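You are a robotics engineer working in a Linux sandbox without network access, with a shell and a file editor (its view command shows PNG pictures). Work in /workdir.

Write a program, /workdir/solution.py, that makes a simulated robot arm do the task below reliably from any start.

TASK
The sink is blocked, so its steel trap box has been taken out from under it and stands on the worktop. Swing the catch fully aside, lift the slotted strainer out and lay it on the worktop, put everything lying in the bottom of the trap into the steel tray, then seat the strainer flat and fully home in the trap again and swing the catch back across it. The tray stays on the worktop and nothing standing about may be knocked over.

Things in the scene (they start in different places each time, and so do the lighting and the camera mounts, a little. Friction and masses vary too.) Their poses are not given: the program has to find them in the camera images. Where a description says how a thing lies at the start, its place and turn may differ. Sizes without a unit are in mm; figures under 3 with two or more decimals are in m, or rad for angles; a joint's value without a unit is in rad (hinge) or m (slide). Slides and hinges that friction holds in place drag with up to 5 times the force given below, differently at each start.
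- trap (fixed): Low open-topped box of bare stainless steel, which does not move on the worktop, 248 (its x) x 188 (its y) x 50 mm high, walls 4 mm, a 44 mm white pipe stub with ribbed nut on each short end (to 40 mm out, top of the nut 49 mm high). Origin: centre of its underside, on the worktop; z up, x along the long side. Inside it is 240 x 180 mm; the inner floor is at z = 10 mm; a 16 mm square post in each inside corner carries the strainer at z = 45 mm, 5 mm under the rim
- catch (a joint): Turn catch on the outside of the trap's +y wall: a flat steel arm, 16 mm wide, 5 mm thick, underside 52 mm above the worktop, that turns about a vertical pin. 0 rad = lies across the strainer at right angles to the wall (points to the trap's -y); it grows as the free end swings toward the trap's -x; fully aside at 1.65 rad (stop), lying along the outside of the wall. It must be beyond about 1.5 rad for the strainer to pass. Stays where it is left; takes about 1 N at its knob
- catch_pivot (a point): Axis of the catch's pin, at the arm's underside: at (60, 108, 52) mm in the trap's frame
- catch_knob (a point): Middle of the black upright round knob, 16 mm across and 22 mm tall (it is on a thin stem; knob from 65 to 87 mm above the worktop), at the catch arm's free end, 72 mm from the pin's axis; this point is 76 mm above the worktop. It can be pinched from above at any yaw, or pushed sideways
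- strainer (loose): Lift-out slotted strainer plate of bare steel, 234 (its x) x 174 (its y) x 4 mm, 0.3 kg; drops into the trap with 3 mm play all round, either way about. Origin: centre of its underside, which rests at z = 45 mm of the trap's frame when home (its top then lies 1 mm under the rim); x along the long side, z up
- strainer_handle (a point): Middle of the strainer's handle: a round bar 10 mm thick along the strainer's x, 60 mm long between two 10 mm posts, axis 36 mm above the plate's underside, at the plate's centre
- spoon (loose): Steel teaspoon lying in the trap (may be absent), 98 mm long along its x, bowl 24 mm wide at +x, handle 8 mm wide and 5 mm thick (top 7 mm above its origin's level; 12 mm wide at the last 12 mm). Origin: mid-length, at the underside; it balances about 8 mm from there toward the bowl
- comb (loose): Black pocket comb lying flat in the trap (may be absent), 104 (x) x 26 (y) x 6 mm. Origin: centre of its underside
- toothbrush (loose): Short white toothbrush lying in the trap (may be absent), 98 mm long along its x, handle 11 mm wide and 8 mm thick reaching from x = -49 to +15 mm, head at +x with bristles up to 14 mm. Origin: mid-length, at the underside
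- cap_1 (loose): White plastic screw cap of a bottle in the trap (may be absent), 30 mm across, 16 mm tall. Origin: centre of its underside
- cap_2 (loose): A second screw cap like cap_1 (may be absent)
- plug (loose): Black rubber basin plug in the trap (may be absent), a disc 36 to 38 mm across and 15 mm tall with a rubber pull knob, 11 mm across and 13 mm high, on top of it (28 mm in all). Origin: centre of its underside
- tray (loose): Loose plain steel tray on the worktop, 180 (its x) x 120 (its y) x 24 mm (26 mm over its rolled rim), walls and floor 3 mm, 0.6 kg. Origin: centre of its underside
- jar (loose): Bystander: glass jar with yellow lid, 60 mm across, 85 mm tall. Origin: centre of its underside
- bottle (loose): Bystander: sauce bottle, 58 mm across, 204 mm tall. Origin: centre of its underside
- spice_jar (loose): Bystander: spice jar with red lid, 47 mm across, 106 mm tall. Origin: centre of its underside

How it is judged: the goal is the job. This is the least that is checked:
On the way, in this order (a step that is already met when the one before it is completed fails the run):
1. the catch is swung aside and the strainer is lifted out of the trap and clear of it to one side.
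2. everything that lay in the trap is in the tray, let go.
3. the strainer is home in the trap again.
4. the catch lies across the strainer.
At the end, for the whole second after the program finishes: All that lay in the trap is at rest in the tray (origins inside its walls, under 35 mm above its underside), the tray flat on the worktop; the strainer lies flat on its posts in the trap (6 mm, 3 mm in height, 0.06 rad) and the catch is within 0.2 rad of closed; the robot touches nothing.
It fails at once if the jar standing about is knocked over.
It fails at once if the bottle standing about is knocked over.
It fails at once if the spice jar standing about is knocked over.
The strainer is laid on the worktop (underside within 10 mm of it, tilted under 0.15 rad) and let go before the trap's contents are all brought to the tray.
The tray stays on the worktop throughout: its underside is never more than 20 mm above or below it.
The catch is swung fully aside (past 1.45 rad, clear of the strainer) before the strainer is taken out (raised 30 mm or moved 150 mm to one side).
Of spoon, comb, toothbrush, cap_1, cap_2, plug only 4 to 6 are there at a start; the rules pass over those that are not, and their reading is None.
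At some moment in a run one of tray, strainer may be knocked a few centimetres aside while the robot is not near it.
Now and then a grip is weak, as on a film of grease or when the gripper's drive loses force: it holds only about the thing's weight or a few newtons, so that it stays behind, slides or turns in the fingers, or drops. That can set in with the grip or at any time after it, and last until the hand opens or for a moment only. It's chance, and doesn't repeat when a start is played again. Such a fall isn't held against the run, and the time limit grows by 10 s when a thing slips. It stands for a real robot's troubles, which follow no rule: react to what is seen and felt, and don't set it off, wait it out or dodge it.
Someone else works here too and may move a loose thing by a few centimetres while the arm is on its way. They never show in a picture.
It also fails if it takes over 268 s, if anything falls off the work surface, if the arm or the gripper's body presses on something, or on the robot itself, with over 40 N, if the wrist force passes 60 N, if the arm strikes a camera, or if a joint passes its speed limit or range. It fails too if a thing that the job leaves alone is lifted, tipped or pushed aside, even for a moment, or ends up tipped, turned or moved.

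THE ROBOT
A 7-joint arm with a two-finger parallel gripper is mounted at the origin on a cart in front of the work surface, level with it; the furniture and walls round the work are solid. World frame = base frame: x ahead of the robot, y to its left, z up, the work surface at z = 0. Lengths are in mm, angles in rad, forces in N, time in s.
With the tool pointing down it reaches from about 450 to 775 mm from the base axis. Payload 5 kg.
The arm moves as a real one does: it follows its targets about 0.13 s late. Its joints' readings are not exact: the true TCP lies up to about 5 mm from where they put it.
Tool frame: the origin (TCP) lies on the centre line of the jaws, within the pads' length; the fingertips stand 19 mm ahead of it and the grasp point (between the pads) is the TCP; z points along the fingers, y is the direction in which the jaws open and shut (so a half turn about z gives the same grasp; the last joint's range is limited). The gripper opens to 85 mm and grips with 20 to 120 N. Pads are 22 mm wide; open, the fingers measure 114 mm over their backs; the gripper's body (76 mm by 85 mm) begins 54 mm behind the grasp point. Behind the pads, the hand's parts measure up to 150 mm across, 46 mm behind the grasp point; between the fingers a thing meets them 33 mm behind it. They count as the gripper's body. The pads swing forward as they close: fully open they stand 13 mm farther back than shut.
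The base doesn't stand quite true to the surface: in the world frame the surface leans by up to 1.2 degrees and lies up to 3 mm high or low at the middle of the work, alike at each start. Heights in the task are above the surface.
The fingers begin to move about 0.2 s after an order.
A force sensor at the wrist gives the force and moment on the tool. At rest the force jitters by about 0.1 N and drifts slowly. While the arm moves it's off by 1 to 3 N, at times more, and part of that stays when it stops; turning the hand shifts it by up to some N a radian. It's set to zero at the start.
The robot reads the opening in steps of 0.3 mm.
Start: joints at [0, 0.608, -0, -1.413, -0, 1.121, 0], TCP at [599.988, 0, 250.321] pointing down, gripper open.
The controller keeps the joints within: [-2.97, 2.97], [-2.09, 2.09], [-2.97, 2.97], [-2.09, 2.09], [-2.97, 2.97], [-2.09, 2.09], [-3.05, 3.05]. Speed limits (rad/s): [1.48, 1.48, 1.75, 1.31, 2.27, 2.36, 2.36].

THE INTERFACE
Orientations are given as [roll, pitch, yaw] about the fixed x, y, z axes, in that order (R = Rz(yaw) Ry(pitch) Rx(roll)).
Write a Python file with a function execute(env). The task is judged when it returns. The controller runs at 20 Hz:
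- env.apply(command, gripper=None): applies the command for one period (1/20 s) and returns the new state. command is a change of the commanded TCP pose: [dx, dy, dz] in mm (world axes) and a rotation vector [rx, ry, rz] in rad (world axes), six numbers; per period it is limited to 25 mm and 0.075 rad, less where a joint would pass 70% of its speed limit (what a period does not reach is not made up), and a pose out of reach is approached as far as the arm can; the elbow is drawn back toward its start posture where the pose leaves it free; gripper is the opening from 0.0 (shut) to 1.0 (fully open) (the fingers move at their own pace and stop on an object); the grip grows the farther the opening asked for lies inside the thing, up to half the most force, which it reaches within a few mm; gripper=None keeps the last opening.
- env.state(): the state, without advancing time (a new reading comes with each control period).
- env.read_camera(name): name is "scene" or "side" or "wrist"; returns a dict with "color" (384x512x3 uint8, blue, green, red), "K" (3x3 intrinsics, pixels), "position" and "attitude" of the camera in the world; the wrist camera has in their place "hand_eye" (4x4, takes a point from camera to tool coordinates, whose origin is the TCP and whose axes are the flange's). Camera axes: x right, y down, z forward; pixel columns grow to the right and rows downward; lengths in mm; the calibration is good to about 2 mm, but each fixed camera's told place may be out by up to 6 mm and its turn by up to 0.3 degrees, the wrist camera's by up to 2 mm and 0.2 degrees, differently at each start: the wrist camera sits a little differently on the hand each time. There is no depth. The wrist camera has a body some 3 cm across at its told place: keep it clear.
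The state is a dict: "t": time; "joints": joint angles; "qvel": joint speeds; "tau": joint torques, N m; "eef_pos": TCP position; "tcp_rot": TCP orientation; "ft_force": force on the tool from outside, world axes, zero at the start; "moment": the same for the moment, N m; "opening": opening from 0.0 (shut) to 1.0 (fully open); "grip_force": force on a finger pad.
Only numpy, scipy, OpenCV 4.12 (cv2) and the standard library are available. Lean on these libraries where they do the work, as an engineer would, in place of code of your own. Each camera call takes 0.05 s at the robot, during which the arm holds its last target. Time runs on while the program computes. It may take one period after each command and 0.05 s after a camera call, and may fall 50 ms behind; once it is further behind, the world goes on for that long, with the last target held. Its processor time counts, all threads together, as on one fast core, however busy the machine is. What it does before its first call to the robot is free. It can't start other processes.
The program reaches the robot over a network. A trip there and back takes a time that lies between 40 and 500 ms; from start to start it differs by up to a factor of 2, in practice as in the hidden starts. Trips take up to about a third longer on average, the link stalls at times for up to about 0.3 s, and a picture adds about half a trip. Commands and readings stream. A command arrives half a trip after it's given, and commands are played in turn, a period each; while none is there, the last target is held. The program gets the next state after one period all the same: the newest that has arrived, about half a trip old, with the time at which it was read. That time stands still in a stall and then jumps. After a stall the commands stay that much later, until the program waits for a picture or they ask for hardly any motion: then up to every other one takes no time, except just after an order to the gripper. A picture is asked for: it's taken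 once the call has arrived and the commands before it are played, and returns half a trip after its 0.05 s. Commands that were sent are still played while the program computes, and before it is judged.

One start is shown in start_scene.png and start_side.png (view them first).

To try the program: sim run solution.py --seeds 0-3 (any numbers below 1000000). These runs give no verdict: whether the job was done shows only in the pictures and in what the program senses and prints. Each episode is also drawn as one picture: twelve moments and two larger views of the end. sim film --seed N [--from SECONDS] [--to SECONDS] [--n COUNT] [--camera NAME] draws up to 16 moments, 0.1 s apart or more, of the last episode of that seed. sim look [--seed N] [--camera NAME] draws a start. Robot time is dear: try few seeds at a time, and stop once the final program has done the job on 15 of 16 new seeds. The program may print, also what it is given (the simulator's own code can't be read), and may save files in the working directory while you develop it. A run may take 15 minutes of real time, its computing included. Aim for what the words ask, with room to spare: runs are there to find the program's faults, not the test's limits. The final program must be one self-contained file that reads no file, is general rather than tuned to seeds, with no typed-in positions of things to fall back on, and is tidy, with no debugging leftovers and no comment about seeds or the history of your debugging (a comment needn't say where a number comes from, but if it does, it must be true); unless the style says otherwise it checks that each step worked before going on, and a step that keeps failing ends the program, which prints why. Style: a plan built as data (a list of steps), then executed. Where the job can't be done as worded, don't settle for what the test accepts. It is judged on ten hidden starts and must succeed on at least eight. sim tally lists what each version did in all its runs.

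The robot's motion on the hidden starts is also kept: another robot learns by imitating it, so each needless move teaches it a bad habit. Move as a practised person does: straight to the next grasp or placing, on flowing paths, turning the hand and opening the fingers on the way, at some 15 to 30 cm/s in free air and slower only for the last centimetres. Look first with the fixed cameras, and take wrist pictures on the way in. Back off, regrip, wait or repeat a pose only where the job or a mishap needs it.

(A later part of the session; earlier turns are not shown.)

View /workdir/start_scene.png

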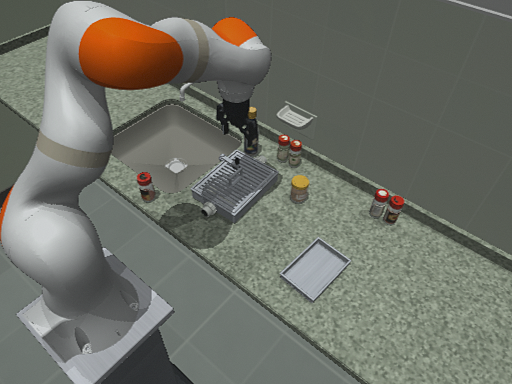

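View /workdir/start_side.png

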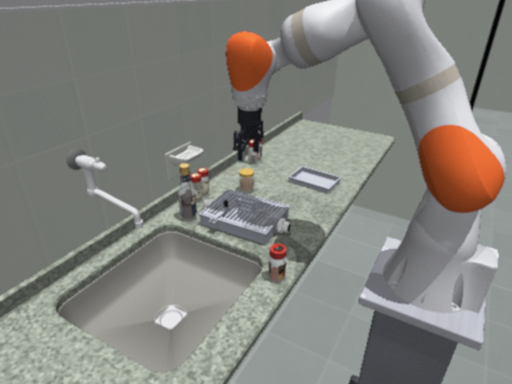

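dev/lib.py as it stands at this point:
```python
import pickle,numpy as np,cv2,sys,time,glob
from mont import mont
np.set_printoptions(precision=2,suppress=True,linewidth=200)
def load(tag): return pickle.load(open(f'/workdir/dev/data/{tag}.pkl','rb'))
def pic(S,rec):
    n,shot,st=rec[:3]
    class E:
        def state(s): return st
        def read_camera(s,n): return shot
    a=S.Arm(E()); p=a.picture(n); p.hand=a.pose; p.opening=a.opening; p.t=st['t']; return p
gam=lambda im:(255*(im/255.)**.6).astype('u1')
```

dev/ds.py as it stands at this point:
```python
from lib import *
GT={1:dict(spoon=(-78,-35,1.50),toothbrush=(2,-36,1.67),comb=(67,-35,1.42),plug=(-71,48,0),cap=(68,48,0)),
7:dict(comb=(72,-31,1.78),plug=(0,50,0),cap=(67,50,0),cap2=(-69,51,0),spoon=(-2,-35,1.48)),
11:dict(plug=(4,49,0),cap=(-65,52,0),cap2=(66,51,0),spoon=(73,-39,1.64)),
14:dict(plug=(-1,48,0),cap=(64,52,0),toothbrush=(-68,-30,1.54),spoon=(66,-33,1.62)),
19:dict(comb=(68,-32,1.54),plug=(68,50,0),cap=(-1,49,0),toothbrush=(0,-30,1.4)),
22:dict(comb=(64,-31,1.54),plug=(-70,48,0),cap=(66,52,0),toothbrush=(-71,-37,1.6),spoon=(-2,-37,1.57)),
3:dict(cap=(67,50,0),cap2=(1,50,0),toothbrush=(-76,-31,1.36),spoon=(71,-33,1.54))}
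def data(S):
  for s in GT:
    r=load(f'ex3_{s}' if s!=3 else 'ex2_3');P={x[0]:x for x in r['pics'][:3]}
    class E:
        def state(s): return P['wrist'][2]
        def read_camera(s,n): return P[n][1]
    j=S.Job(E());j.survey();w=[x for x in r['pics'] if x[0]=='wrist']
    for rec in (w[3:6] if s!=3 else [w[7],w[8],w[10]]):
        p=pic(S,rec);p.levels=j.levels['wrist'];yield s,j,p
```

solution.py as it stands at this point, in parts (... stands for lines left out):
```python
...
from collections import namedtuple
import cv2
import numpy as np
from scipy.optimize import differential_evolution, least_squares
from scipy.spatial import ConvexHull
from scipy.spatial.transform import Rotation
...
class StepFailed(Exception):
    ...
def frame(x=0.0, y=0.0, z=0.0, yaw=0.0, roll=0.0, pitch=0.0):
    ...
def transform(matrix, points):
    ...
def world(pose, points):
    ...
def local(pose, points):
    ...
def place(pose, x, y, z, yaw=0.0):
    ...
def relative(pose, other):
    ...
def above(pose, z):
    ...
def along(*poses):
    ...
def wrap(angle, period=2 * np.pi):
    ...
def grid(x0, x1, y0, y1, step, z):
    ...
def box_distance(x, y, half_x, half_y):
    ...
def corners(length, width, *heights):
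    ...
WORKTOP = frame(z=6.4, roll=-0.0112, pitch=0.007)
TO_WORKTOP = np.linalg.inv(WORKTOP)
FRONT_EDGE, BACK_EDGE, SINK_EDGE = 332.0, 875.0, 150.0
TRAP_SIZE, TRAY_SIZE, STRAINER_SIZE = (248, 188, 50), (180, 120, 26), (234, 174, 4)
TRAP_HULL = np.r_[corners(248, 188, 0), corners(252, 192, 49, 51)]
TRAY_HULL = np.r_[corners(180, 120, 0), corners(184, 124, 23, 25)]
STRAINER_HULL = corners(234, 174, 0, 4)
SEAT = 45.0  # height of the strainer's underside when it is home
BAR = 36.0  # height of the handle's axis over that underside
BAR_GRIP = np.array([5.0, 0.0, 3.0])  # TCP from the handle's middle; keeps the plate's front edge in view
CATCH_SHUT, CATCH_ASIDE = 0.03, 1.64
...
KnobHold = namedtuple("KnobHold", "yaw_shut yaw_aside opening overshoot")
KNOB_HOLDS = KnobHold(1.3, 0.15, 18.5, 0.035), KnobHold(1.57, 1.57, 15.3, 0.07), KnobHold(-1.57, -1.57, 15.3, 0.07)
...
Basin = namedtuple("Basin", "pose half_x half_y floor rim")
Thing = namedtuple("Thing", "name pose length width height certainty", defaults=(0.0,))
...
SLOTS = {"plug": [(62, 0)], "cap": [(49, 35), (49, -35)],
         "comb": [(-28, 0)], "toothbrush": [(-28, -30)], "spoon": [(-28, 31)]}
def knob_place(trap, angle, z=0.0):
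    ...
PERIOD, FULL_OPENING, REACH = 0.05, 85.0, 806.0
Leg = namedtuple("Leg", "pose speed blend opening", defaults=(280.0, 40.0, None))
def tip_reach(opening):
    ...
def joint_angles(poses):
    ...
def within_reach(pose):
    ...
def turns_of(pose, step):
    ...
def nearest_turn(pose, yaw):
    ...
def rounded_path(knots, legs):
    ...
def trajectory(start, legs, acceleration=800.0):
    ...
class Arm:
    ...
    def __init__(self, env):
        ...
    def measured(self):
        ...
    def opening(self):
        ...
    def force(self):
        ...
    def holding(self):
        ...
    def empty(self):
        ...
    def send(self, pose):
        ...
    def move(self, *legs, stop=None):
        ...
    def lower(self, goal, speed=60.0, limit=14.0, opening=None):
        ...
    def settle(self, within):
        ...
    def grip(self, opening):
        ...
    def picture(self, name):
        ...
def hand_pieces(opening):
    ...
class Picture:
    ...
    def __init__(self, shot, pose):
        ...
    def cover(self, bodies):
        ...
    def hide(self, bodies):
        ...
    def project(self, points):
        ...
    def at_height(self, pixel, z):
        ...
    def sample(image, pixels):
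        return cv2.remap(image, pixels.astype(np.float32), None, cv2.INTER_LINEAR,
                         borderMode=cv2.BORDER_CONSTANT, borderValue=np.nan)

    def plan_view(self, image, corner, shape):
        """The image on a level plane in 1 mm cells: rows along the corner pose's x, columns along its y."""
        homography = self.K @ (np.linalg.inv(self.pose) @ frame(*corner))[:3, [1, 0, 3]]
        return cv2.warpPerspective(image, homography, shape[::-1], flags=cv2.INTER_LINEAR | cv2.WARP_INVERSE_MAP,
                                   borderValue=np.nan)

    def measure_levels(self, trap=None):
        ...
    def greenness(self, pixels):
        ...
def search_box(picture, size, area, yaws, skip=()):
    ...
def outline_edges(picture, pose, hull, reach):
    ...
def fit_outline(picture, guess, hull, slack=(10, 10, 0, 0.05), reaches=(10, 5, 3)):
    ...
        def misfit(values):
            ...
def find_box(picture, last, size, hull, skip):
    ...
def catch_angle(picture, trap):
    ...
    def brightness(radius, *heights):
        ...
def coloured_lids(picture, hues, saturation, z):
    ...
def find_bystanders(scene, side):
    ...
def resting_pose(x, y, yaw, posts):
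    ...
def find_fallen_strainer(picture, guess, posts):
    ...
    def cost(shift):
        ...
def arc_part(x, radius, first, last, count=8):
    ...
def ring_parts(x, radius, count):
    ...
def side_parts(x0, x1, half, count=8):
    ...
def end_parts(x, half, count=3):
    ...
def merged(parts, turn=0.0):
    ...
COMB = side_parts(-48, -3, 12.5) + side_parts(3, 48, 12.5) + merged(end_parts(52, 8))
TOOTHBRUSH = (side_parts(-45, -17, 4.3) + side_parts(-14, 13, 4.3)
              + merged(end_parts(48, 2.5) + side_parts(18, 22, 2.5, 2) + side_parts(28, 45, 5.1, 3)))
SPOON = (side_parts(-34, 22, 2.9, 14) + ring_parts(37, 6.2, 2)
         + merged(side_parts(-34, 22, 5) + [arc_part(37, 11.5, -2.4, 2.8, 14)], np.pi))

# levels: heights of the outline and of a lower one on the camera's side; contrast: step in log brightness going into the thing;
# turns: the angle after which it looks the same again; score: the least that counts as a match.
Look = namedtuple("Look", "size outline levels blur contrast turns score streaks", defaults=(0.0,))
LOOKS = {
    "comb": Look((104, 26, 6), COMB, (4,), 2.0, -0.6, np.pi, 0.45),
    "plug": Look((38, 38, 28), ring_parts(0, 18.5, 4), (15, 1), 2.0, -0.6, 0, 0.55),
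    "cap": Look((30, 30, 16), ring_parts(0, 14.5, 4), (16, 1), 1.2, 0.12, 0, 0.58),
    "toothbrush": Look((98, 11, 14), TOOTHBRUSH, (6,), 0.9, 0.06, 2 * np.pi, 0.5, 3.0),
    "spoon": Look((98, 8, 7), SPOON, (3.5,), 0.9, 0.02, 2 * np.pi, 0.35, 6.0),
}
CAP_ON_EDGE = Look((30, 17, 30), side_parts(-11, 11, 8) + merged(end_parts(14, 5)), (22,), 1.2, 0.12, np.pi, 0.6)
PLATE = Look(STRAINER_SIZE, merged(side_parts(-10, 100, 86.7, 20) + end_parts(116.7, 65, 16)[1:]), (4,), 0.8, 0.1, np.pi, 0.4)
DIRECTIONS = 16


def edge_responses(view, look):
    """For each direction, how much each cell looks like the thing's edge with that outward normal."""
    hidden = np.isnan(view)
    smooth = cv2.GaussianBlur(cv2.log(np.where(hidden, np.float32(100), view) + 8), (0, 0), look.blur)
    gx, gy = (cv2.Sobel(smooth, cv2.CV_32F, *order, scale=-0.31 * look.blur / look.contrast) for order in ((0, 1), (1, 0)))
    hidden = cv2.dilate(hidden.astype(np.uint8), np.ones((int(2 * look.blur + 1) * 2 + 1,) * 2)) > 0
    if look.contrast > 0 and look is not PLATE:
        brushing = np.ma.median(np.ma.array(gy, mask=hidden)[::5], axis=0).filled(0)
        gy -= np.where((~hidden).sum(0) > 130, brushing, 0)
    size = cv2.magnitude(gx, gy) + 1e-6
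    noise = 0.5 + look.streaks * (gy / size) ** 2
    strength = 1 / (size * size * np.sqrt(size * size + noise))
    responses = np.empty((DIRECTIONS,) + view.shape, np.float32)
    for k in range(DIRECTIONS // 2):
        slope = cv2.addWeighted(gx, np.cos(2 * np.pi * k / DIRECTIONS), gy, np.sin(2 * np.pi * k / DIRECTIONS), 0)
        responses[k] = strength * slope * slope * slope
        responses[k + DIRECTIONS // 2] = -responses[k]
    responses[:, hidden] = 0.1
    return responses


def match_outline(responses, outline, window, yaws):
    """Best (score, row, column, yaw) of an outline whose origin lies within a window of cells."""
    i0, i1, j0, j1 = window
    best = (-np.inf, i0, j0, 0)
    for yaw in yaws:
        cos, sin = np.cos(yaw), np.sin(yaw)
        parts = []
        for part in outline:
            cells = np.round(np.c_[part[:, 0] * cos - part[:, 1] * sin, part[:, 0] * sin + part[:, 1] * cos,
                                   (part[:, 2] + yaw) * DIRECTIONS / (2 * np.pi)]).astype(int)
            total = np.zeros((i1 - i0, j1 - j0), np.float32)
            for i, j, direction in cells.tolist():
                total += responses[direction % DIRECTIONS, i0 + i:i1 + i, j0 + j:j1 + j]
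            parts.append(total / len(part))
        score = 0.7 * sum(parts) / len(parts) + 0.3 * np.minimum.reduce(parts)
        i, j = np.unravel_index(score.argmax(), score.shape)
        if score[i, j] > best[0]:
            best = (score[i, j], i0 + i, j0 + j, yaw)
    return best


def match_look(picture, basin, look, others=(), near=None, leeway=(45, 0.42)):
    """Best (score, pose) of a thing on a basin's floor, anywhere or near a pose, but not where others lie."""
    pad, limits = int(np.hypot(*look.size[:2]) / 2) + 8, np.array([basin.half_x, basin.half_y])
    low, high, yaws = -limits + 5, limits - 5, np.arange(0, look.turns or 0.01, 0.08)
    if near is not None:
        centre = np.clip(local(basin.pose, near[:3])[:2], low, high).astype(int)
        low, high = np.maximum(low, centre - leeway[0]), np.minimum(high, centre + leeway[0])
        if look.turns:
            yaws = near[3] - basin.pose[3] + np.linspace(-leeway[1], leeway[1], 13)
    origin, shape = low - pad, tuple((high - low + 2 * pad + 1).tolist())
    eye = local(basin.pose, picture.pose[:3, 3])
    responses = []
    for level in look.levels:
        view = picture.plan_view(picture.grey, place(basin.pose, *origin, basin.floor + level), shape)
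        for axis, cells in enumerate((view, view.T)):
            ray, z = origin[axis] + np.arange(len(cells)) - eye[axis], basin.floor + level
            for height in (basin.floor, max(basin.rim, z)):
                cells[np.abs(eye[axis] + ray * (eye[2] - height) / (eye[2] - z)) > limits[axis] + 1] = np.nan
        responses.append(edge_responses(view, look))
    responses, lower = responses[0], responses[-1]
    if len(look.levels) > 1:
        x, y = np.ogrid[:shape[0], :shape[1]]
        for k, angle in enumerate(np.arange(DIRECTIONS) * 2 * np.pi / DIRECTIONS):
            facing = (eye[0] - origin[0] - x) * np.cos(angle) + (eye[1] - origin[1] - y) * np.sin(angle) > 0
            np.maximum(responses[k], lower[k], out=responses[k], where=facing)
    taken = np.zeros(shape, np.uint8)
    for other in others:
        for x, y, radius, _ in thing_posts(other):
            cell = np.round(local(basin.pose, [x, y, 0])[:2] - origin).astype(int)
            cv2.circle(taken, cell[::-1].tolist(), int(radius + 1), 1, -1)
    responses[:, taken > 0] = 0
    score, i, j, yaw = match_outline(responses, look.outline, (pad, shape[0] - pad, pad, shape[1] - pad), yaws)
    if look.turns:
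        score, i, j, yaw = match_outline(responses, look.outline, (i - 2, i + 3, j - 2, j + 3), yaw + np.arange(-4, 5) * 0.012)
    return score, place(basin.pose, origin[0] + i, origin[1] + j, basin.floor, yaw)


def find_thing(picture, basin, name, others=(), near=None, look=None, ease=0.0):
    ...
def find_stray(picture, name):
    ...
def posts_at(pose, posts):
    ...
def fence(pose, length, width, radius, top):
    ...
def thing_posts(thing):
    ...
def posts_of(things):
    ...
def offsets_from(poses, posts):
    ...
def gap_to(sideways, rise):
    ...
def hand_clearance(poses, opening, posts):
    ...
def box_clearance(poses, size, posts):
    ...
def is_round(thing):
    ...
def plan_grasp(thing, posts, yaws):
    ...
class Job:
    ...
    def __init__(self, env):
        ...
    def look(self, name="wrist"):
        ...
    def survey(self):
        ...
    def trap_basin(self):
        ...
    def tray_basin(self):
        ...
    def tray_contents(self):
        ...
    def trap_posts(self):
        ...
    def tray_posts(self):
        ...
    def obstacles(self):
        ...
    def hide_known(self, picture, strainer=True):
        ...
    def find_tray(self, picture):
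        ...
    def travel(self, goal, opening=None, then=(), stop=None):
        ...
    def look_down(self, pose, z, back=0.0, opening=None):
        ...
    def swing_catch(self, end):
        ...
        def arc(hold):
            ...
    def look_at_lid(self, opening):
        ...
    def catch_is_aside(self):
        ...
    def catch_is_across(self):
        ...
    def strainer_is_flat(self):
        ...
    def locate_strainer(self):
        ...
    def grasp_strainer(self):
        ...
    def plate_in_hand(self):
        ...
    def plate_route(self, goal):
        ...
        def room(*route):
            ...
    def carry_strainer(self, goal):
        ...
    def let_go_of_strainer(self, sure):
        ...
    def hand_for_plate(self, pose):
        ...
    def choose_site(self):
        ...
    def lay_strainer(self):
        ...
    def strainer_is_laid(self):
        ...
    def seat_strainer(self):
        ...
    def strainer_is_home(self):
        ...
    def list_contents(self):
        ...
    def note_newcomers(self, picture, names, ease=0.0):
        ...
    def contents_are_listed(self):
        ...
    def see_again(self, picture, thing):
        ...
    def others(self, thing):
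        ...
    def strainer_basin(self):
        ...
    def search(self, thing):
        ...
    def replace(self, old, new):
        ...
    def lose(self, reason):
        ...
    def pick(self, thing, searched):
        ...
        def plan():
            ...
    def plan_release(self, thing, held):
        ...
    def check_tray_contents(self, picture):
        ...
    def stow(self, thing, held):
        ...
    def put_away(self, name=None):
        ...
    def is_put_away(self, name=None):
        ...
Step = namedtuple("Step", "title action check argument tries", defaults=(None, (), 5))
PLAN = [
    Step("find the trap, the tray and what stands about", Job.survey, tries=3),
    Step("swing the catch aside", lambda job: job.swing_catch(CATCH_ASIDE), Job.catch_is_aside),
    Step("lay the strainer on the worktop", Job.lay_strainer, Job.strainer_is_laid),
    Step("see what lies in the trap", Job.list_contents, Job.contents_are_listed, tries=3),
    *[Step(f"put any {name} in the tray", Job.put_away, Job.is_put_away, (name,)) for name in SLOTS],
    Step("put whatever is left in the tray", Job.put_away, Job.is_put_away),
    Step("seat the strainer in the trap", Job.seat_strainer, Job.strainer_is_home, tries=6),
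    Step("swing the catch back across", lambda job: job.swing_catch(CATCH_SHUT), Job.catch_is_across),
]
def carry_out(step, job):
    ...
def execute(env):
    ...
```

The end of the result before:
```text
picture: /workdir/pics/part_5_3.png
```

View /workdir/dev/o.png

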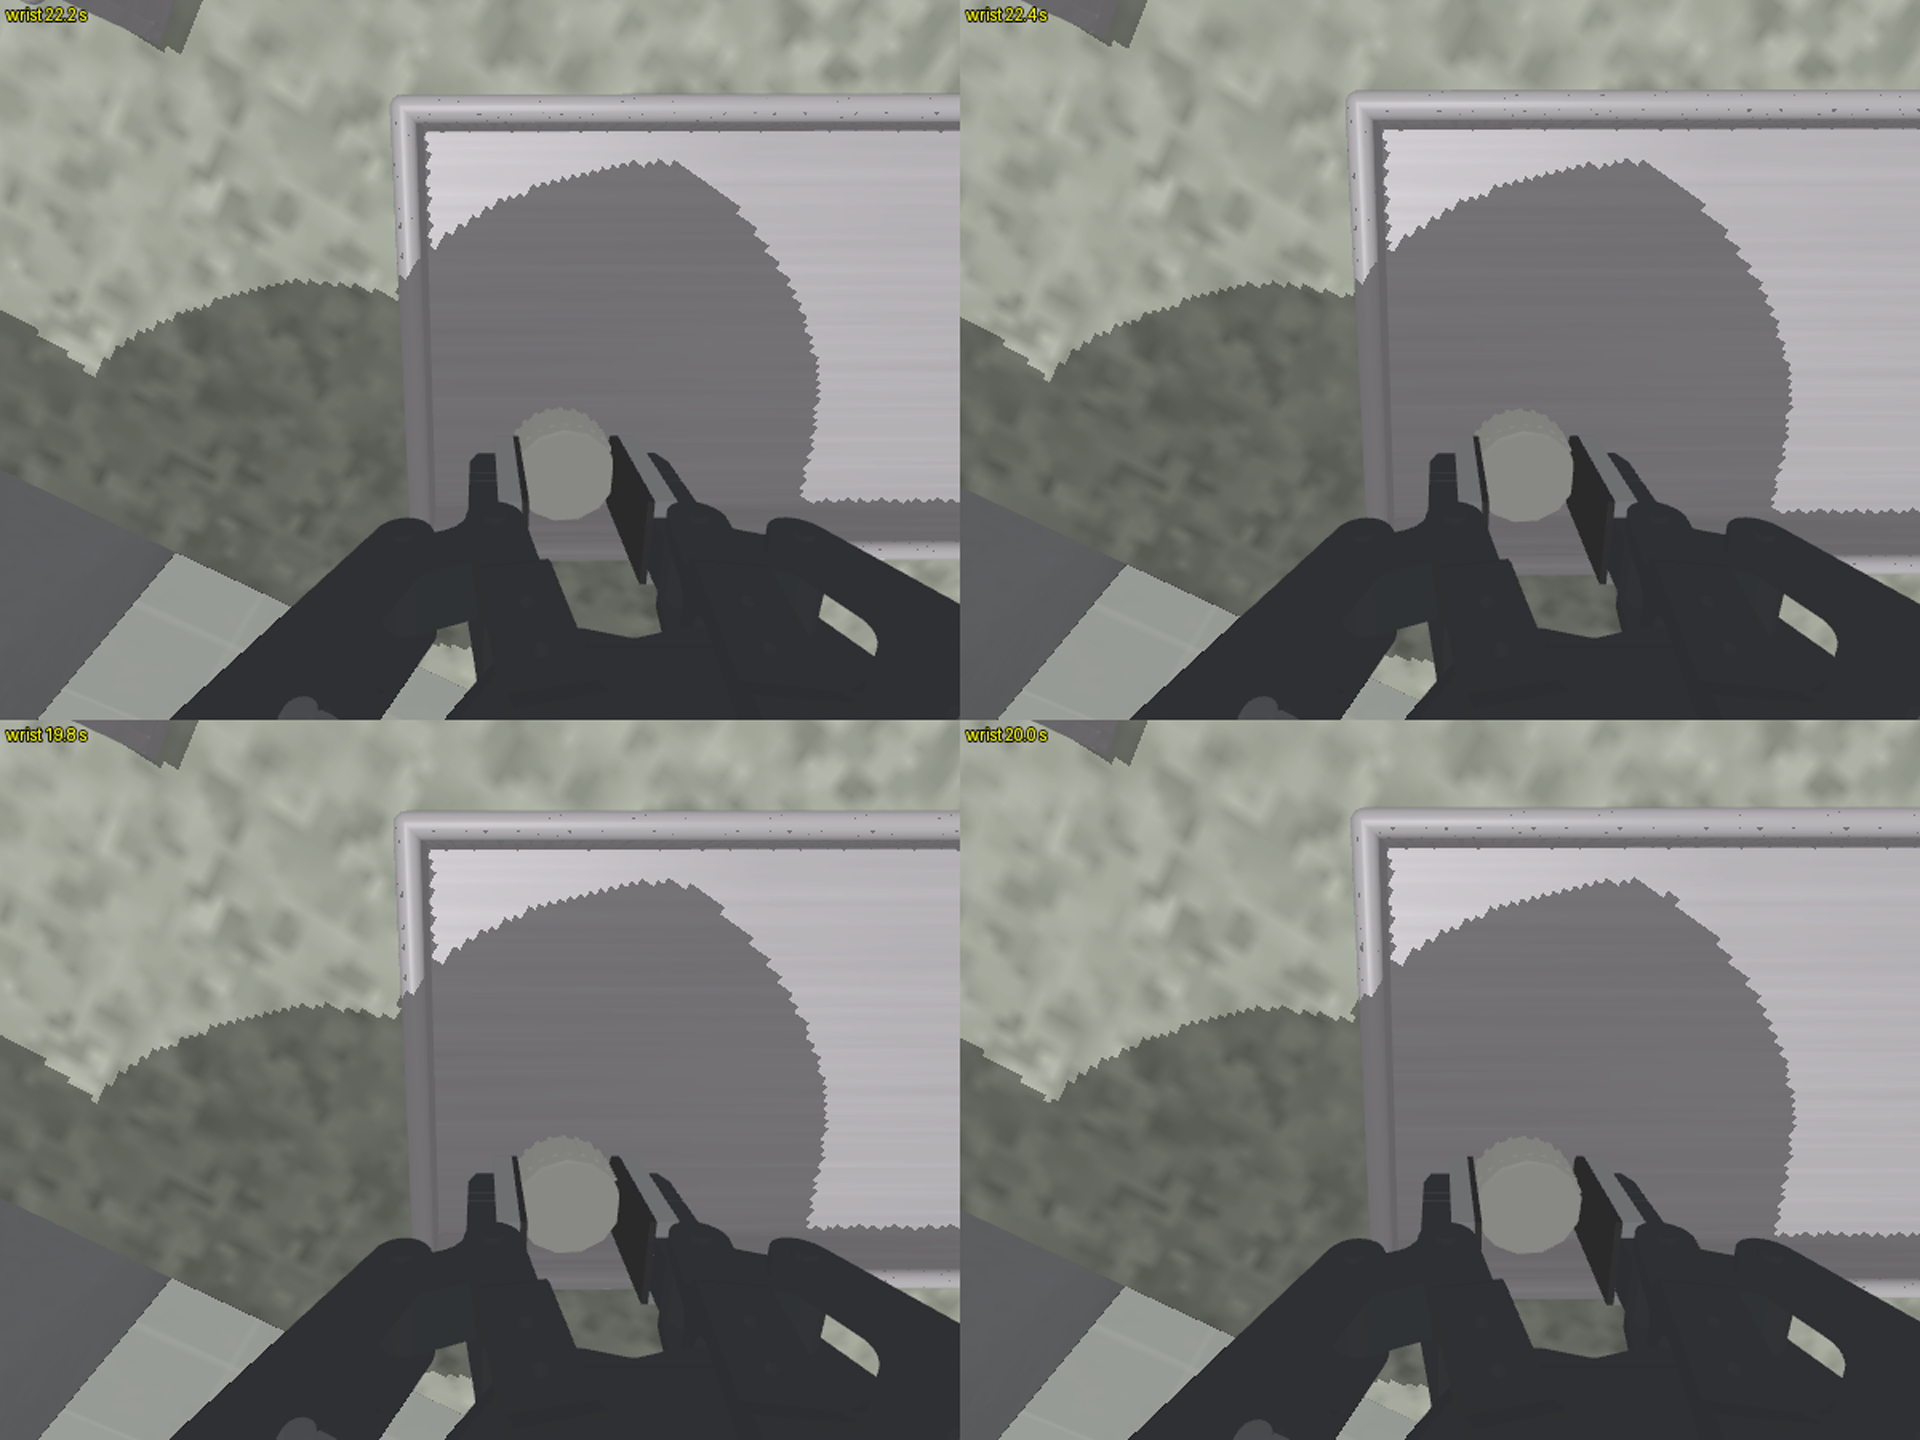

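```bash
cd /workdir/dev; cat > mkds.py <<'E'
from lib import *
import io,contextlib,os
sys.path.insert(0,'/workdir');import solution as S
from ds import GT
GT[14]['spoon']=(74,-33,1.62);GT[11]['spoon']=(73,-35,1.64);GT[22]['toothbrush']=(-71,-31,1.57)
def job(r):
    P={}
    for x in r['pics'][:3]: P[x[0]]=x
    class E:
        def state(s): return P['wrist'][2]
        def read_camera(s,n): return P[n][1]
    j=S.Job(E());j.survey();return j
D=[]
for tag in sys.argv[1:]:
    r=load(tag);j=job(r);T=None
    grips=[]
    for (c0,g0,s0),(c,g,s) in zip(r['steps'],r['steps'][1:]):
        l=S.local(j.trap,s['eef_pos'])
        if g==0 and g0>0 and abs(l[0])<120 and abs(l[1])<90 and l[2]<55: grips.append((s['t'],l))
    for rec in r['pics']:
        if rec[0]!='wrist': continue
        l=S.local(j.trap,rec[2]['eef_pos'])
        if rec[2]['t']<9 or abs(l[0])>125 or abs(l[1])>100 or rec[2]['opening']<.2 or 140<l[2]<155: continue
        p=pic(S,rec);p.levels=j.levels['wrist']
        if T is None:
            if tag.startswith('ex'): T=[S.Thing(m.rstrip('2'),S.place(j.trap,x,y,10,a),*S.LOOKS[m.rstrip('2')].size) for m,(x,y,a) in GT[int(tag.split('_')[1])].items()]
            else:
                with contextlib.redirect_stdout(io.StringIO()):
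                    for names in (("comb", "plug", "cap"), ("cap", "toothbrush", "spoon")): j.note_newcomers(p,names)
                T=j.loose
            print(tag,[(t.name,S.relative(j.trap,t.pose)[[0,1,3]].round(1).tolist()) for t in T])
        gone=[t for t in T if any(tt<rec[2]['t'] and np.hypot(*(ll-S.local(j.trap,t.pose[:3]))[:2])<20 for tt,ll in grips)]
        unsure=[t for t in gone if any(tt>rec[2]['t'] and np.hypot(*(ll-S.local(j.trap,t.pose[:3]))[:2])<20 for tt,ll in grips)]
        D.append((tag,rec,j.trap,[tuple(t) for t in T if not any(t is g for g in gone) or any(t is g for g in unsure)]))
pickle.dump(D,open('data/ds.pkl','wb'));print(len(D))
E
python3 mkds.py ex3_1 ex3_7 ex3_11 ex3_14 ex3_19 ex3_22 b_0 b_1 b_2 b_4 b_5 b_6 b_7 c_3 a_22
cat > evds.py <<'E'
from lib import *
sys.path.insert(0,'/workdir');import solution as S
import multiprocessing as mp
D=[(tag,pic(S,rec),trap,[S.Thing(*t) for t in T]) for tag,rec,trap,T in load('ds')]
rank=dict(comb=0,plug=0,cap=1,toothbrush=2,spoon=2)
def ev(a):
    n,look=a;tp=[];fp=[];er=[]
    for tag,p,trap,T in D:
        b=S.Basin(trap,120,90,10,52)
        for t in T:
            if t.name!=n: continue
            pts=np.concatenate(look.outline);vis=np.mean(~np.isnan(p.sample(p.grey,p.project(S.world(t.pose,np.c_[pts[:,:2]*1.1,np.full(len(pts),8)]))[None])))
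            if vis<.95: continue
            sc,th=S.match_look(p,b,look,[o for o in T if o is not t],t.pose,(12,.2));tp.append((round(float(sc),2),f'{tag}@{p.t:.0f}'));er.append(np.hypot(*(th-t.pose)[:2]))
        mask=[t._replace(width=t.width+4,length=t.length+4) if t.name==n else t for t in T if rank[t.name]<=rank[n]]
        sc,th=S.match_look(p,b,look,mask);fp.append((round(float(sc),2),f'{tag}@{p.t:.0f}'))
    tp.sort();fp.sort(reverse=True)
    return len(tp),[t[0] for t in tp[:6]],[t[1] for t in tp[:2]],[t[0] for t in fp[:5]],fp[0][1],np.sort(er)[::-1][:3].round()
def run(C):
    for c,r in zip(C,mp.Pool(4).map(ev,[c[1:] for c in C])): print(c[:2],*r)
E
cd ..; python3 - <<'E'
s=open('solution.py').read()
a=s.index("    size = cv2.magnitude(gx, gy) + 1e-6");b=s.index("    responses[:, hidden] = 0.1")
s=s[:a]+'''    gx[hidden] = gy[hidden] = 0
    responses = np.empty((DIRECTIONS,) + view.shape, np.float32)
    for k in range(DIRECTIONS // 2):
        cos, sin = np.cos(2 * np.pi * k / DIRECTIONS), np.sin(2 * np.pi * k / DIRECTIONS)
        across, lengthwise = cv2.addWeighted(gx, cos, gy, sin, 0), cv2.addWeighted(gx, -sin, gy, cos, 0)
        if look.run:
            x, y = np.mgrid[-look.run:look.run + 1, -look.run:look.run + 1]
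            line = np.maximum(1 - np.abs(x * cos + y * sin), 0) * (np.hypot(x, y) < look.run + 0.5)
            across, lengthwise = (cv2.filter2D(slope, -1, line / line.sum()) for slope in (across, lengthwise))
        square = across * across
        size = square + lengthwise * lengthwise + 1e-9
        response = across * square / (size * np.sqrt(size + np.float32(0.5 + look.streaks * sin * sin)))
        shadow = np.abs(response) * size / (size + np.float32((0.25 / look.contrast) ** 2)) * np.float32(look.either) * 2
        responses[k] = np.maximum(response, shadow - np.abs(response))
        responses[k + DIRECTIONS // 2] = np.maximum(-response, shadow - np.abs(response))
'''+s[b:]
s=s.replace('turns score streaks", defaults=(0.0,))','turns score streaks run either", defaults=(0.0, 0, 0.0))')
open('solution.py','w').write(s)
E
cd dev; cat > t20.py <<'E'
from evds import *
L=S.LOOKS;C=[(0,n,L[n]) for n in('comb','plug')]
C+=[((e,r),'cap',L['cap']._replace(either=e,run=r)) for e,r in((0,0),(.7,0),(.85,0),(1,0))]
C+=[((e,r),'toothbrush',L['toothbrush']._replace(either=e,run=r)) for e,r in((0,0),(.7,0),(0,3),(.7,3))]
C+=[((e,r,c),'spoon',L['spoon']._replace(either=e,run=r,contrast=c)) for e,r,c in((0,0,.02),(.7,0,.02),(0,2,.02),(0,3,.02),(0,3,.012),(.7,3,.012))]
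run(C)
E
time python3 t20.py
```

```text
ex3_1 [('spoon', [-78.0, -35.0, 1.5]), ('toothbrush', [2.0, -36.0, 1.7]), ('comb', [67.0, -35.0, 1.4]), ('plug', [-71.0, 48.0, 0.0]), ('cap', [68.0, 48.0, 0.0])]
ex3_7 [('comb', [72.0, -31.0, 1.8]), ('plug', [0.0, 50.0, 0.0]), ('cap', [67.0, 50.0, 0.0]), ('cap', [-69.0, 51.0, 0.0]), ('spoon', [-2.0, -35.0, 1.5])]
ex3_11 [('plug', [4.0, 49.0, 0.0]), ('cap', [-65.0, 52.0, 0.0]), ('cap', [66.0, 51.0, 0.0]), ('spoon', [73.0, -35.0, 1.6])]
ex3_14 [('plug', [-1.0, 48.0, 0.0]), ('cap', [64.0, 52.0, 0.0]), ('toothbrush', [-68.0, -30.0, 1.5]), ('spoon', [74.0, -33.0, 1.6])]
ex3_19 [('comb', [68.0, -32.0, 1.5]), ('plug', [68.0, 50.0, 0.0]), ('cap', [-1.0, 49.0, 0.0]), ('toothbrush', [0.0, -30.0, 1.4])]
ex3_22 [('comb', [64.0, -31.0, 1.5]), ('plug', [-70.0, 48.0, 0.0]), ('cap', [66.0, 52.0, 0.0]), ('toothbrush', [-71.0, -31.0, 1.6]), ('spoon', [-2.0, -37.0, 1.6])]
b_0 [('plug', [-68.0, 51.0, 0.0]), ('comb', [71.0, -33.0, 1.7]), ('cap', [69.0, 52.0, 0.0]), ('spoon', [-64.0, -33.0, 1.7]), ('cap', [0.0, 54.0, 0.0]), ('toothbrush', [-5.0, -32.0, 1.4])]
b_1 [('cap', [68.0, 48.0, 0.0]), ('plug', [-70.0, 48.0, 0.0]), ('comb', [66.0, -35.0, 1.4]), ('spoon', [-78.0, -36.0, 1.5]), ('toothbrush', [2.0, -38.0, 1.7])]
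b_2 [('comb', [-67.0, -30.0, 1.8]), ('plug', [-65.0, 52.0, 0.0]), ('cap', [65.0, 49.0, 0.0]), ('spoon', [74.0, -37.0, 1.6]), ('toothbrush', [4.0, -32.0, 1.5])]
b_4 [('comb', [-70.0, -29.0, 1.8]), ('plug', [-2.0, 50.0, 0.0]), ('cap', [63.0, 50.0, 0.0]), ('spoon', [74.0, -37.0, 1.6]), ('toothbrush', [3.0, -32.0, 1.6])]
b_5 [('comb', [69.0, -27.0, 1.5]), ('plug', [1.0, 51.0, 0.0]), ('cap', [62.0, 54.0, 0.0]), ('cap', [-69.0, 54.0, 0.0])]
b_6 [('plug', [-70.0, 50.0, 0.0]), ('comb', [67.0, -27.0, 1.4]), ('spoon', [5.0, -31.0, 1.4]), ('toothbrush', [-76.0, -33.0, 1.6])]
b_7 [('plug', [-1.0, 50.0, 0.0]), ('comb', [72.0, -31.0, 1.8]), ('cap', [67.0, 50.0, 0.0]), ('spoon', [-1.0, -35.0, 1.5]), ('cap', [-70.0, 51.0, 0.0])]
c_3 [('cap', [68.0, 50.0, 0.0]), ('toothbrush', [-76.0, -35.0, 1.4]), ('cap', [0.0, 50.0, 0.0]), ('spoon', [72.0, -33.0, 1.5])]
a_22 [('plug', [-70.0, 49.0, 0.0]), ('comb', [65.0, -30.0, 1.5]), ('cap', [66.0, 52.0, 0.0]), ('spoon', [-2.0, -36.0, 1.6]), ('toothbrush', [-70.0, -32.0, 1.6])]
78
(0, 'comb') 10 [0.69, 0.77, 0.82, 0.84, 0.86, 0.86] ['b_1@31', 'b_4@28'] [0.32, 0.3, 0.29, 0.29, 0.29] b_6@24 [4. 2. 2.]
(0, 'plug') 39 [0.7, 0.72, 0.73, 0.75, 0.78, 0.78] ['ex3_7@16', 'ex3_7@17'] [0.39, 0.33, 0.3, 0.29, 0.29] ex3_19@14 [4. 4. 3.]
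((0, 0), 'cap') 64 [0.24, 0.24, 0.24, 0.31, 0.32, 0.38] ['b_0@31', 'c_3@16'] [0.76, 0.46, 0.46, 0.46, 0.44] b_6@31 [14.  9.  8.]
((0.7, 0), 'cap') 64 [0.28, 0.3, 0.31, 0.38, 0.39, 0.46] ['ex3_1@18', 'b_0@31'] [0.76, 0.46, 0.46, 0.46, 0.44] b_6@31 [8. 6. 4.]
((0.85, 0), 'cap') 64 [0.28, 0.38, 0.41, 0.42, 0.44, 0.46] ['ex3_1@18', 'b_0@31'] [0.76, 0.46, 0.46, 0.46, 0.45] b_6@31 [4. 4. 4.]
((1, 0), 'cap') 64 [0.3, 0.46, 0.49, 0.49, 0.5, 0.5] ['ex3_1@18', 'ex3_7@18'] [0.77, 0.47, 0.47, 0.46, 0.46] b_6@31 [4. 4. 4.]
((0, 0), 'toothbrush') 27 [0.19, 0.62, 0.65, 0.65, 0.65, 0.67] ['b_4@42', 'a_22@28'] [0.54, 0.52, 0.52, 0.51, 0.47] ex3_22@14 [11.  6.  5.]
((0.7, 0), 'toothbrush') 27 [0.19, 0.64, 0.65, 0.66, 0.67, 0.67] ['b_4@42', 'a_22@28'] [0.54, 0.52, 0.52, 0.51, 0.47] ex3_22@14 [11.  6.  5.]
((0, 3), 'toothbrush') 27 [0.2, 0.63, 0.64, 0.66, 0.68, 0.69] ['b_4@42', 'ex3_22@15'] [0.57, 0.56, 0.52, 0.51, 0.5] ex3_22@14 [12.  5.  5.]
((0.7, 3), 'toothbrush') 27 [0.2, 0.64, 0.65, 0.66, 0.68, 0.69] ['b_4@42', 'ex3_22@15'] [0.57, 0.56, 0.52, 0.51, 0.5] ex3_22@14 [12.  6.  5.]
((0, 0, 0.02), 'spoon') 35 [0.41, 0.45, 0.57, 0.6, 0.61, 0.62] ['ex3_11@15', 'c_3@14'] [0.32, 0.3, 0.3, 0.29, 0.29] b_2@15 [4. 4. 3.]
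((0.7, 0, 0.02), 'spoon') 35 [0.48, 0.54, 0.6, 0.61, 0.62, 0.64] ['ex3_11@15', 'c_3@14'] [0.36, 0.33, 0.31, 0.31, 0.3] ex3_22@14 [4. 4. 3.]
((0, 2, 0.02), 'spoon') 35 [0.43, 0.46, 0.57, 0.6, 0.6, 0.63] ['ex3_11@15', 'c_3@14'] [0.34, 0.31, 0.3, 0.3, 0.3] b_2@15 [4. 4. 3.]
((0, 3, 0.02), 'spoon') 35 [0.45, 0.46, 0.56, 0.58, 0.59, 0.63] ['c_3@14', 'ex3_11@15'] [0.32, 0.31, 0.31, 0.3, 0.3] b_2@15 [4. 4. 3.]
((0, 3, 0.012), 'spoon') 35 [0.48, 0.49, 0.6, 0.62, 0.65, 0.69] ['ex3_11@15', 'c_3@14'] [0.34, 0.34, 0.34, 0.33, 0.33] ex3_22@14 [4. 4. 2.]
((0.7, 3, 0.012), 'spoon') 35 [0.54, 0.59, 0.63, 0.67, 0.67, 0.69] ['ex3_11@15', 'c_3@14'] [0.38, 0.37, 0.35, 0.34, 0.34] ex3_22@14 [4. 4. 4.]

real	0m38.755s
user	2m12.261s
sys	0m1.895s
```

```bash
cd /workdir/dev; cat > sh2.py <<'E'
from lib import *
ims=[]
for a in sys.argv[1:]:
    tag,t=a.split('@');r=load(tag);cam='wrist'
    if t.endswith('s'): cam='scene';t=t[:-1]
    n,sh,st,_=min([p for p in r['pics'] if p[0]==cam],key=lambda p:abs(p[2]['t']-float(t)));im=sh['color'].copy();cv2.putText(im,f"{tag} {st['t']:.1f}",(5,375),0,.8,(0,255,255),2);ims.append(im)
mont(ims,3,'o.png',1.25)
E
python3 sh2.py b_6@13 b_6@31 b_4@42 ex3_1@18 ex3_7@18 c_3@14; awk '/^seed 6:/,/^seed 7:/' out_b.txt | sed -n 10,17p
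```

View /workdir/dev/o.png

```text
    11.4 s, done: lay the strainer on the worktop
       match comb 0.8 [ 67.  -27.   10.    1.4]
       match plug 0.92 [-70.  50.  10.   0.]
       match cap 0.44 [-1. 49. 10.  0.]
       match cap 0.44 [-1. 49. 10.  0.]
       match toothbrush 0.78 [-75.   -32.    10.     1.64]
       match spoon 0.68 [  5.   -32.    10.     1.38]
    14.5 s, done: see what lies in the trap
```

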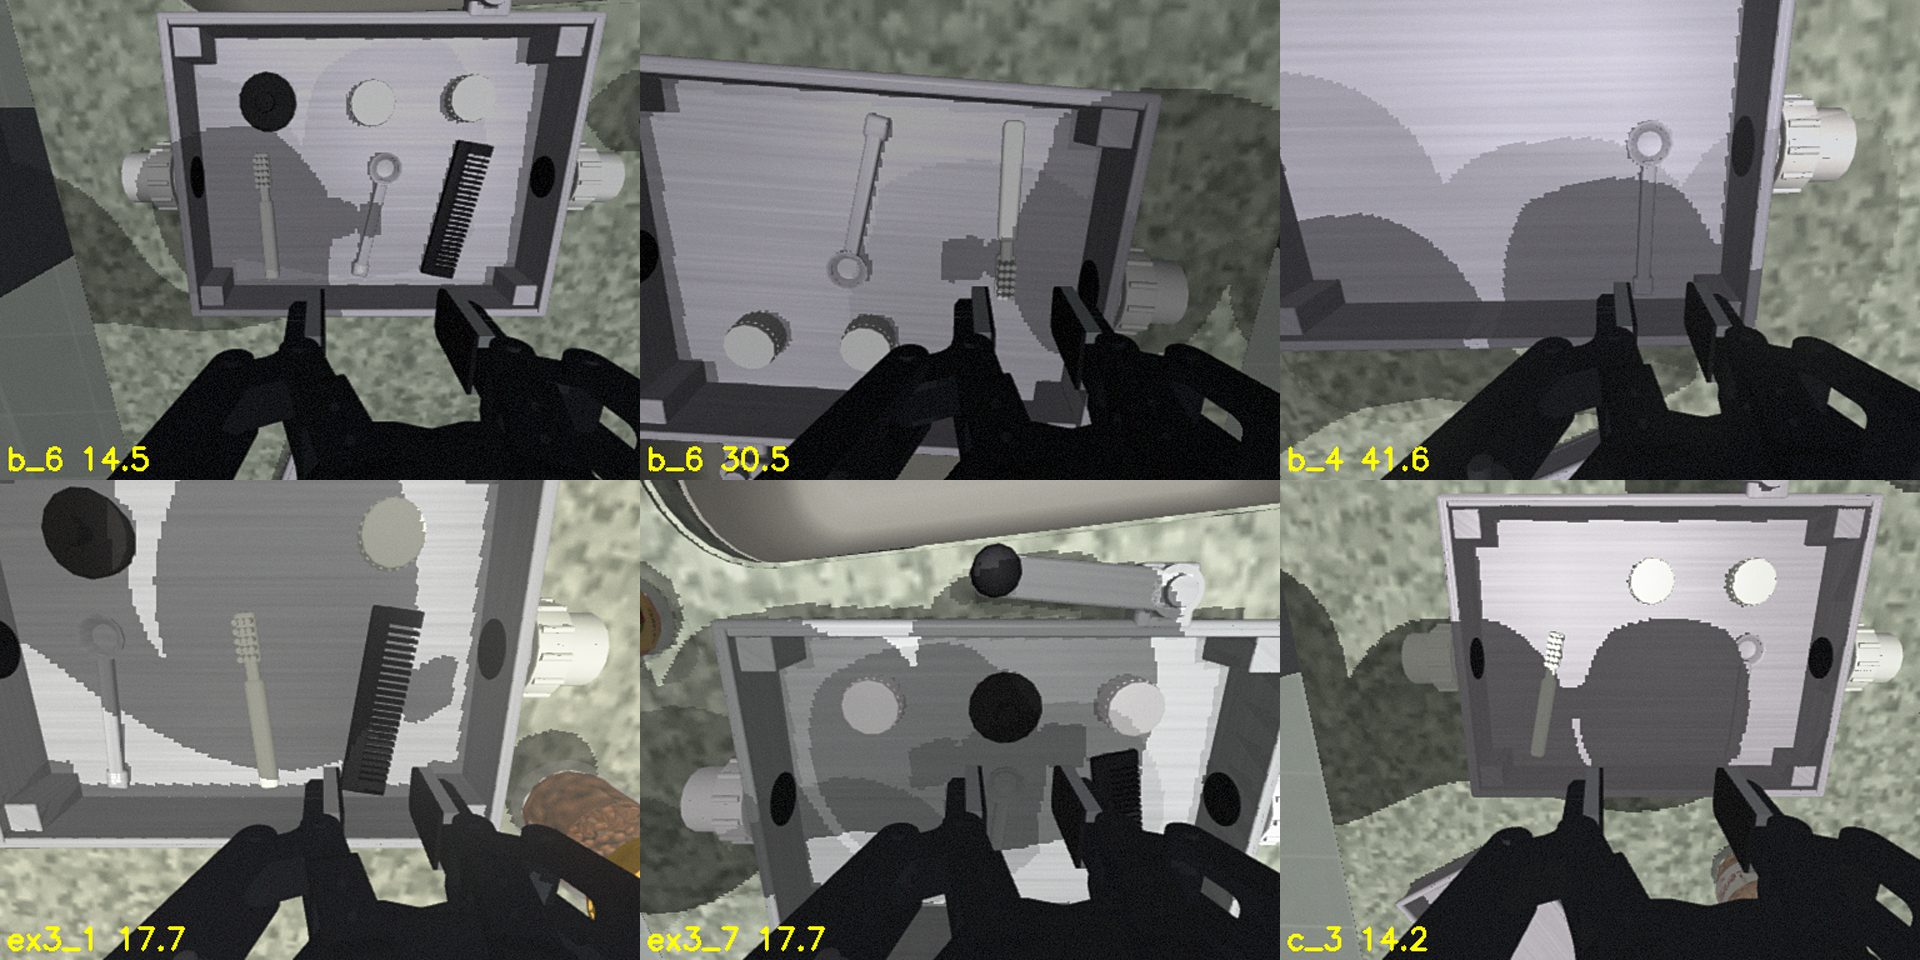

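```bash
cd /workdir; python3 - <<'E'
s=open('solution.py').read()
a=s.index("def edge_responses");b=s.index("def match_outline")
s=s[:a]+'''def edge_responses(view, look):
    """For each direction, how much each cell looks like the thing's edge with that outward normal.

    A step of the expected sign counts in full. A step of the other sign (shadows do that) or of colour
    counts for less. The floor is brushed along the rows, so edges that run that way have to be stronger.
    """
    hidden = np.isnan(view[..., 0])
    view[hidden] = 4.6, 0, 0
    smooth = cv2.GaussianBlur(view, (0, 0), look.blur)
    smooth[..., 1:] = cv2.GaussianBlur(view[..., 1:], (0, 0), 1.5) * look.colour
    gx, gy = (cv2.Sobel(smooth, cv2.CV_32F, *order, scale=-0.31 * look.blur / look.contrast) for order in ((0, 1), (1, 0)))
    hidden = cv2.dilate(hidden.astype(np.uint8), np.ones((int(2 * look.blur + 1) * 2 + 1,) * 2)) > 0
    gx[hidden] = gy[hidden] = 0
    if look.brushing:
        streaks = np.ma.median(np.ma.array(gy[..., 0], mask=hidden)[::5], axis=0).filled(0)
        gy[..., 0] -= np.where((~hidden).sum(0) > 130, streaks, 0)
    total = np.ones((1, 3))
    xx, xy, yy = (cv2.transform(a * b, total) for a, b in ((gx, gx), (gx, gy), (gy, gy)))
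    weight = 0.8 / (xx + yy + np.float32((look.any_step / look.contrast) ** 2))
    gx, gy = np.ascontiguousarray(gx[..., 0]), np.ascontiguousarray(gy[..., 0])
    responses = np.empty((DIRECTIONS,) + hidden.shape, np.float32)
    for k in range(DIRECTIONS // 2):
        cos, sin = np.cos(2 * np.pi * k / DIRECTIONS), np.sin(2 * np.pi * k / DIRECTIONS)
        across, lengthwise = cv2.addWeighted(gx, cos, gy, sin, 0), cv2.addWeighted(gx, -sin, gy, cos, 0)
        if look.run:
            x, y = np.mgrid[-look.run:look.run + 1, -look.run:look.run + 1]
            line = np.maximum(1 - np.abs(x * cos + y * sin), 0) * (np.hypot(x, y) < look.run + 0.5)
            across, lengthwise = (cv2.filter2D(slope, -1, line / line.sum()) for slope in (across, lengthwise))
        size = across * across + lengthwise * lengthwise + 1e-9
        signed = across * across * across / (size * np.sqrt(size + np.float32(0.5 + look.brushing * sin * sin)))
        unsigned = cv2.addWeighted(xx - yy, cos * cos - sin * sin, xy, 4 * cos * sin, 0) * weight - 0.3 * (1 - weight * (xx + yy) / 0.8)
        responses[k], responses[k + DIRECTIONS // 2] = np.maximum(signed, unsigned), np.maximum(-signed, unsigned)
    responses[:, hidden] = 0.1
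    return responses


'''+s[b:]
s=s.replace('turns score streaks run either", defaults=(0.0, 0, 0.0))','turns score brushing run any_step colour", defaults=(0.0, 0, 9.0, 0.0))')
s=s.replace("view = picture.plan_view(picture.grey, place(","view = picture.plan_view(picture.tones(), place(")
s=s.replace("enumerate((view, view.T))","enumerate((view, view.swapaxes(0, 1)))")
s=s.replace("borderValue=np.nan)\n\n    def measure_levels",'''borderValue=(np.nan,) * 3)

    def tones(self):
        """Log brightness and two log colour ratios."""
        blue, green, red = cv2.split(cv2.log(self.color.astype(np.float32) + 8))
        return cv2.merge([np.log(self.grey + 8), red - green, blue - green])

    def measure_levels''')
open('solution.py','w').write(s)
s=open('dev/mkds.py').read()
s=s.replace("l[2]<55","l[2]<65").replace("                T=j.loose\n","                T=j.loose\n                if tag=='b_6': T=[t for t in T if t.name!='cap']+[S.Thing('cap',S.place(j.trap,x,y,10),30,30,16) for x,y in((-1,49),(66,52))]\n")
open('dev/mkds.py','w').write(s)
E
cd dev; python3 mkds.py ex3_1 ex3_7 ex3_11 ex3_14 ex3_19 ex3_22 b_0 b_1 b_2 b_4 b_5 b_6 b_7 c_3 a_22 | tail -10 | cut -c1-250; cat > t20.py <<'E'
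from evds import *
L=S.LOOKS;C=[]
C+=[((bl,c,a,col),'cap',L['cap']._replace(blur=bl,contrast=c,any_step=a,colour=col)) for bl,c,a,col in((1.2,.12,.05,0),(1.2,.12,.05,3),(.9,.06,.05,3),(.9,.06,.1,5),(.9,.06,.03,2),(.9,.04,.06,3))]
C+=[((a,col),'toothbrush',L['toothbrush']._replace(any_step=a,colour=col)) for a,col in((9,0),(.2,0),(.2,6),(.08,3))]
C+=[((a,r,c),'spoon',L['spoon']._replace(any_step=a,run=r,contrast=c)) for a,r,c in((9,3,.012),(.25,3,.012),(.12,3,.012),(.25,0,.015))]
run(C)
E
time python3 t20.py
```

```text
b_0 [('plug', [-68.0, 51.0, 0.0]), ('comb', [71.0, -33.0, 1.7]), ('cap', [69.0, 52.0, 0.0]), ('spoon', [-64.0, -33.0, 1.7]), ('cap', [0.0, 54.0, 0.0]), ('toothbrush', [-5.0, -32.0, 1.4])]
b_1 [('cap', [68.0, 48.0, 0.0]), ('plug', [-70.0, 48.0, 0.0]), ('comb', [66.0, -35.0, 1.4]), ('spoon', [-78.0, -36.0, 1.5]), ('toothbrush', [2.0, -38.0, 1.7])]
b_2 [('comb', [-67.0, -30.0, 1.8]), ('plug', [-65.0, 52.0, 0.0]), ('cap', [65.0, 49.0, 0.0]), ('spoon', [74.0, -37.0, 1.6]), ('toothbrush', [4.0, -32.0, 1.5])]
b_4 [('comb', [-70.0, -29.0, 1.8]), ('plug', [-2.0, 50.0, 0.0]), ('cap', [63.0, 50.0, 0.0]), ('spoon', [74.0, -37.0, 1.6]), ('toothbrush', [2.0, -28.0, 1.6])]
b_5 [('comb', [68.0, -27.0, 1.5]), ('plug', [1.0, 51.0, 0.0]), ('cap', [62.0, 54.0, 0.0]), ('cap', [-69.0, 54.0, 0.0])]
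b_6 [('plug', [-70.0, 50.0, 0.0]), ('comb', [67.0, -27.0, 1.4]), ('spoon', [5.0, -31.0, 1.4]), ('toothbrush', [-76.0, -33.0, 1.6]), ('cap', [-1.0, 49.0, 0.0]), ('cap', [66.0, 52.0, 0.0])]
b_7 [('plug', [-1.0, 50.0, 0.0]), ('comb', [72.0, -31.0, 1.8]), ('cap', [67.0, 50.0, 0.0]), ('spoon', [-1.0, -35.0, 1.5]), ('cap', [-70.0, 51.0, 0.0])]
c_3 [('cap', [68.0, 50.0, 0.0]), ('toothbrush', [-76.0, -35.0, 1.4]), ('spoon', [72.0, -33.0, 1.5]), ('cap', [0.0, 50.0, 0.0])]
a_22 [('plug', [-70.0, 49.0, 0.0]), ('comb', [65.0, -30.0, 1.5]), ('cap', [66.0, 52.0, 0.0]), ('spoon', [-2.0, -36.0, 1.6]), ('toothbrush', [-70.0, -32.0, 1.6])]
78
((1.2, 0.12, 0.05, 0), 'cap') 67 [0.41, 0.48, 0.51, 0.61, 0.61, 0.63] ['b_6@14', 'b_6@14'] [0.52, 0.52, 0.51, 0.49, 0.48] ex3_14@15 [3. 3. 3.]
((1.2, 0.12, 0.05, 3), 'cap') 67 [0.51, 0.54, 0.58, 0.63, 0.63, 0.64] ['b_5@22', 'b_6@14'] [0.52, 0.52, 0.5, 0.49, 0.48] ex3_14@15 [4. 3. 3.]
((0.9, 0.06, 0.05, 3), 'cap') 67 [0.52, 0.59, 0.62, 0.62, 0.63, 0.69] ['b_6@14', 'b_5@22'] [0.55, 0.55, 0.5, 0.5, 0.49] ex3_14@15 [3. 3. 3.]
((0.9, 0.06, 0.1, 5), 'cap') 67 [0.49, 0.52, 0.54, 0.58, 0.61, 0.68] ['b_6@14', 'ex3_7@18'] [0.54, 0.5, 0.49, 0.49, 0.49] ex3_14@15 [3. 3. 3.]
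((0.9, 0.06, 0.03, 2), 'cap') 67 [0.54, 0.59, 0.63, 0.68, 0.69, 0.7] ['b_6@14', 'b_5@22'] [0.57, 0.55, 0.53, 0.5, 0.5] a_22@12 [3. 3. 3.]
((0.9, 0.04, 0.06, 3), 'cap') 67 [0.53, 0.59, 0.6, 0.6, 0.66, 0.71] ['b_6@14', 'ex3_7@18'] [0.57, 0.54, 0.54, 0.54, 0.52] ex3_14@15 [4. 3. 3.]
((9, 0), 'toothbrush') 27 [0.19, 0.64, 0.66, 0.66, 0.67, 0.67] ['b_4@42', 'a_22@28'] [0.54, 0.53, 0.52, 0.51, 0.47] ex3_22@14 [14.  6.  5.]
((0.2, 0), 'toothbrush') 27 [0.19, 0.67, 0.67, 0.68, 0.69, 0.69] ['b_4@42', 'a_22@36'] [0.54, 0.53, 0.52, 0.51, 0.49] ex3_22@14 [14.  6.  4.]
((0.2, 6), 'toothbrush') 27 [0.19, 0.67, 0.67, 0.68, 0.69, 0.69] ['b_4@42', 'a_22@36'] [0.54, 0.53, 0.52, 0.51, 0.49] ex3_22@14 [14.  6.  4.]
((0.08, 3), 'toothbrush') 27 [0.19, 0.69, 0.71, 0.72, 0.72, 0.72] ['b_4@42', 'a_22@36'] [0.62, 0.58, 0.56, 0.54, 0.53] b_6@24 [14.  6.  4.]
((9, 3, 0.012), 'spoon') 35 [0.56, 0.61, 0.66, 0.67, 0.68, 0.7] ['ex3_11@15', 'c_3@14'] [0.37, 0.36, 0.36, 0.35, 0.35] b_2@15 [4. 4. 2.]
((0.25, 3, 0.012), 'spoon') 35 [0.61, 0.68, 0.68, 0.69, 0.7, 0.71] ['ex3_11@15', 'c_3@14'] [0.45, 0.43, 0.4, 0.39, 0.39] ex3_22@14 [4. 4. 4.]
((0.12, 3, 0.012), 'spoon') 35 [0.63, 0.7, 0.7, 0.71, 0.71, 0.71] ['ex3_11@15', 'c_3@34'] [0.49, 0.46, 0.46, 0.42, 0.41] b_6@24 [4. 4. 4.]
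((0.25, 0, 0.015), 'spoon') 35 [0.54, 0.63, 0.64, 0.66, 0.67, 0.68] ['ex3_11@15', 'c_3@14'] [0.42, 0.42, 0.36, 0.36, 0.36] ex3_22@14 [4. 4. 3.]

real	0m21.778s
user	1m16.905s
sys	0m3.734s
```

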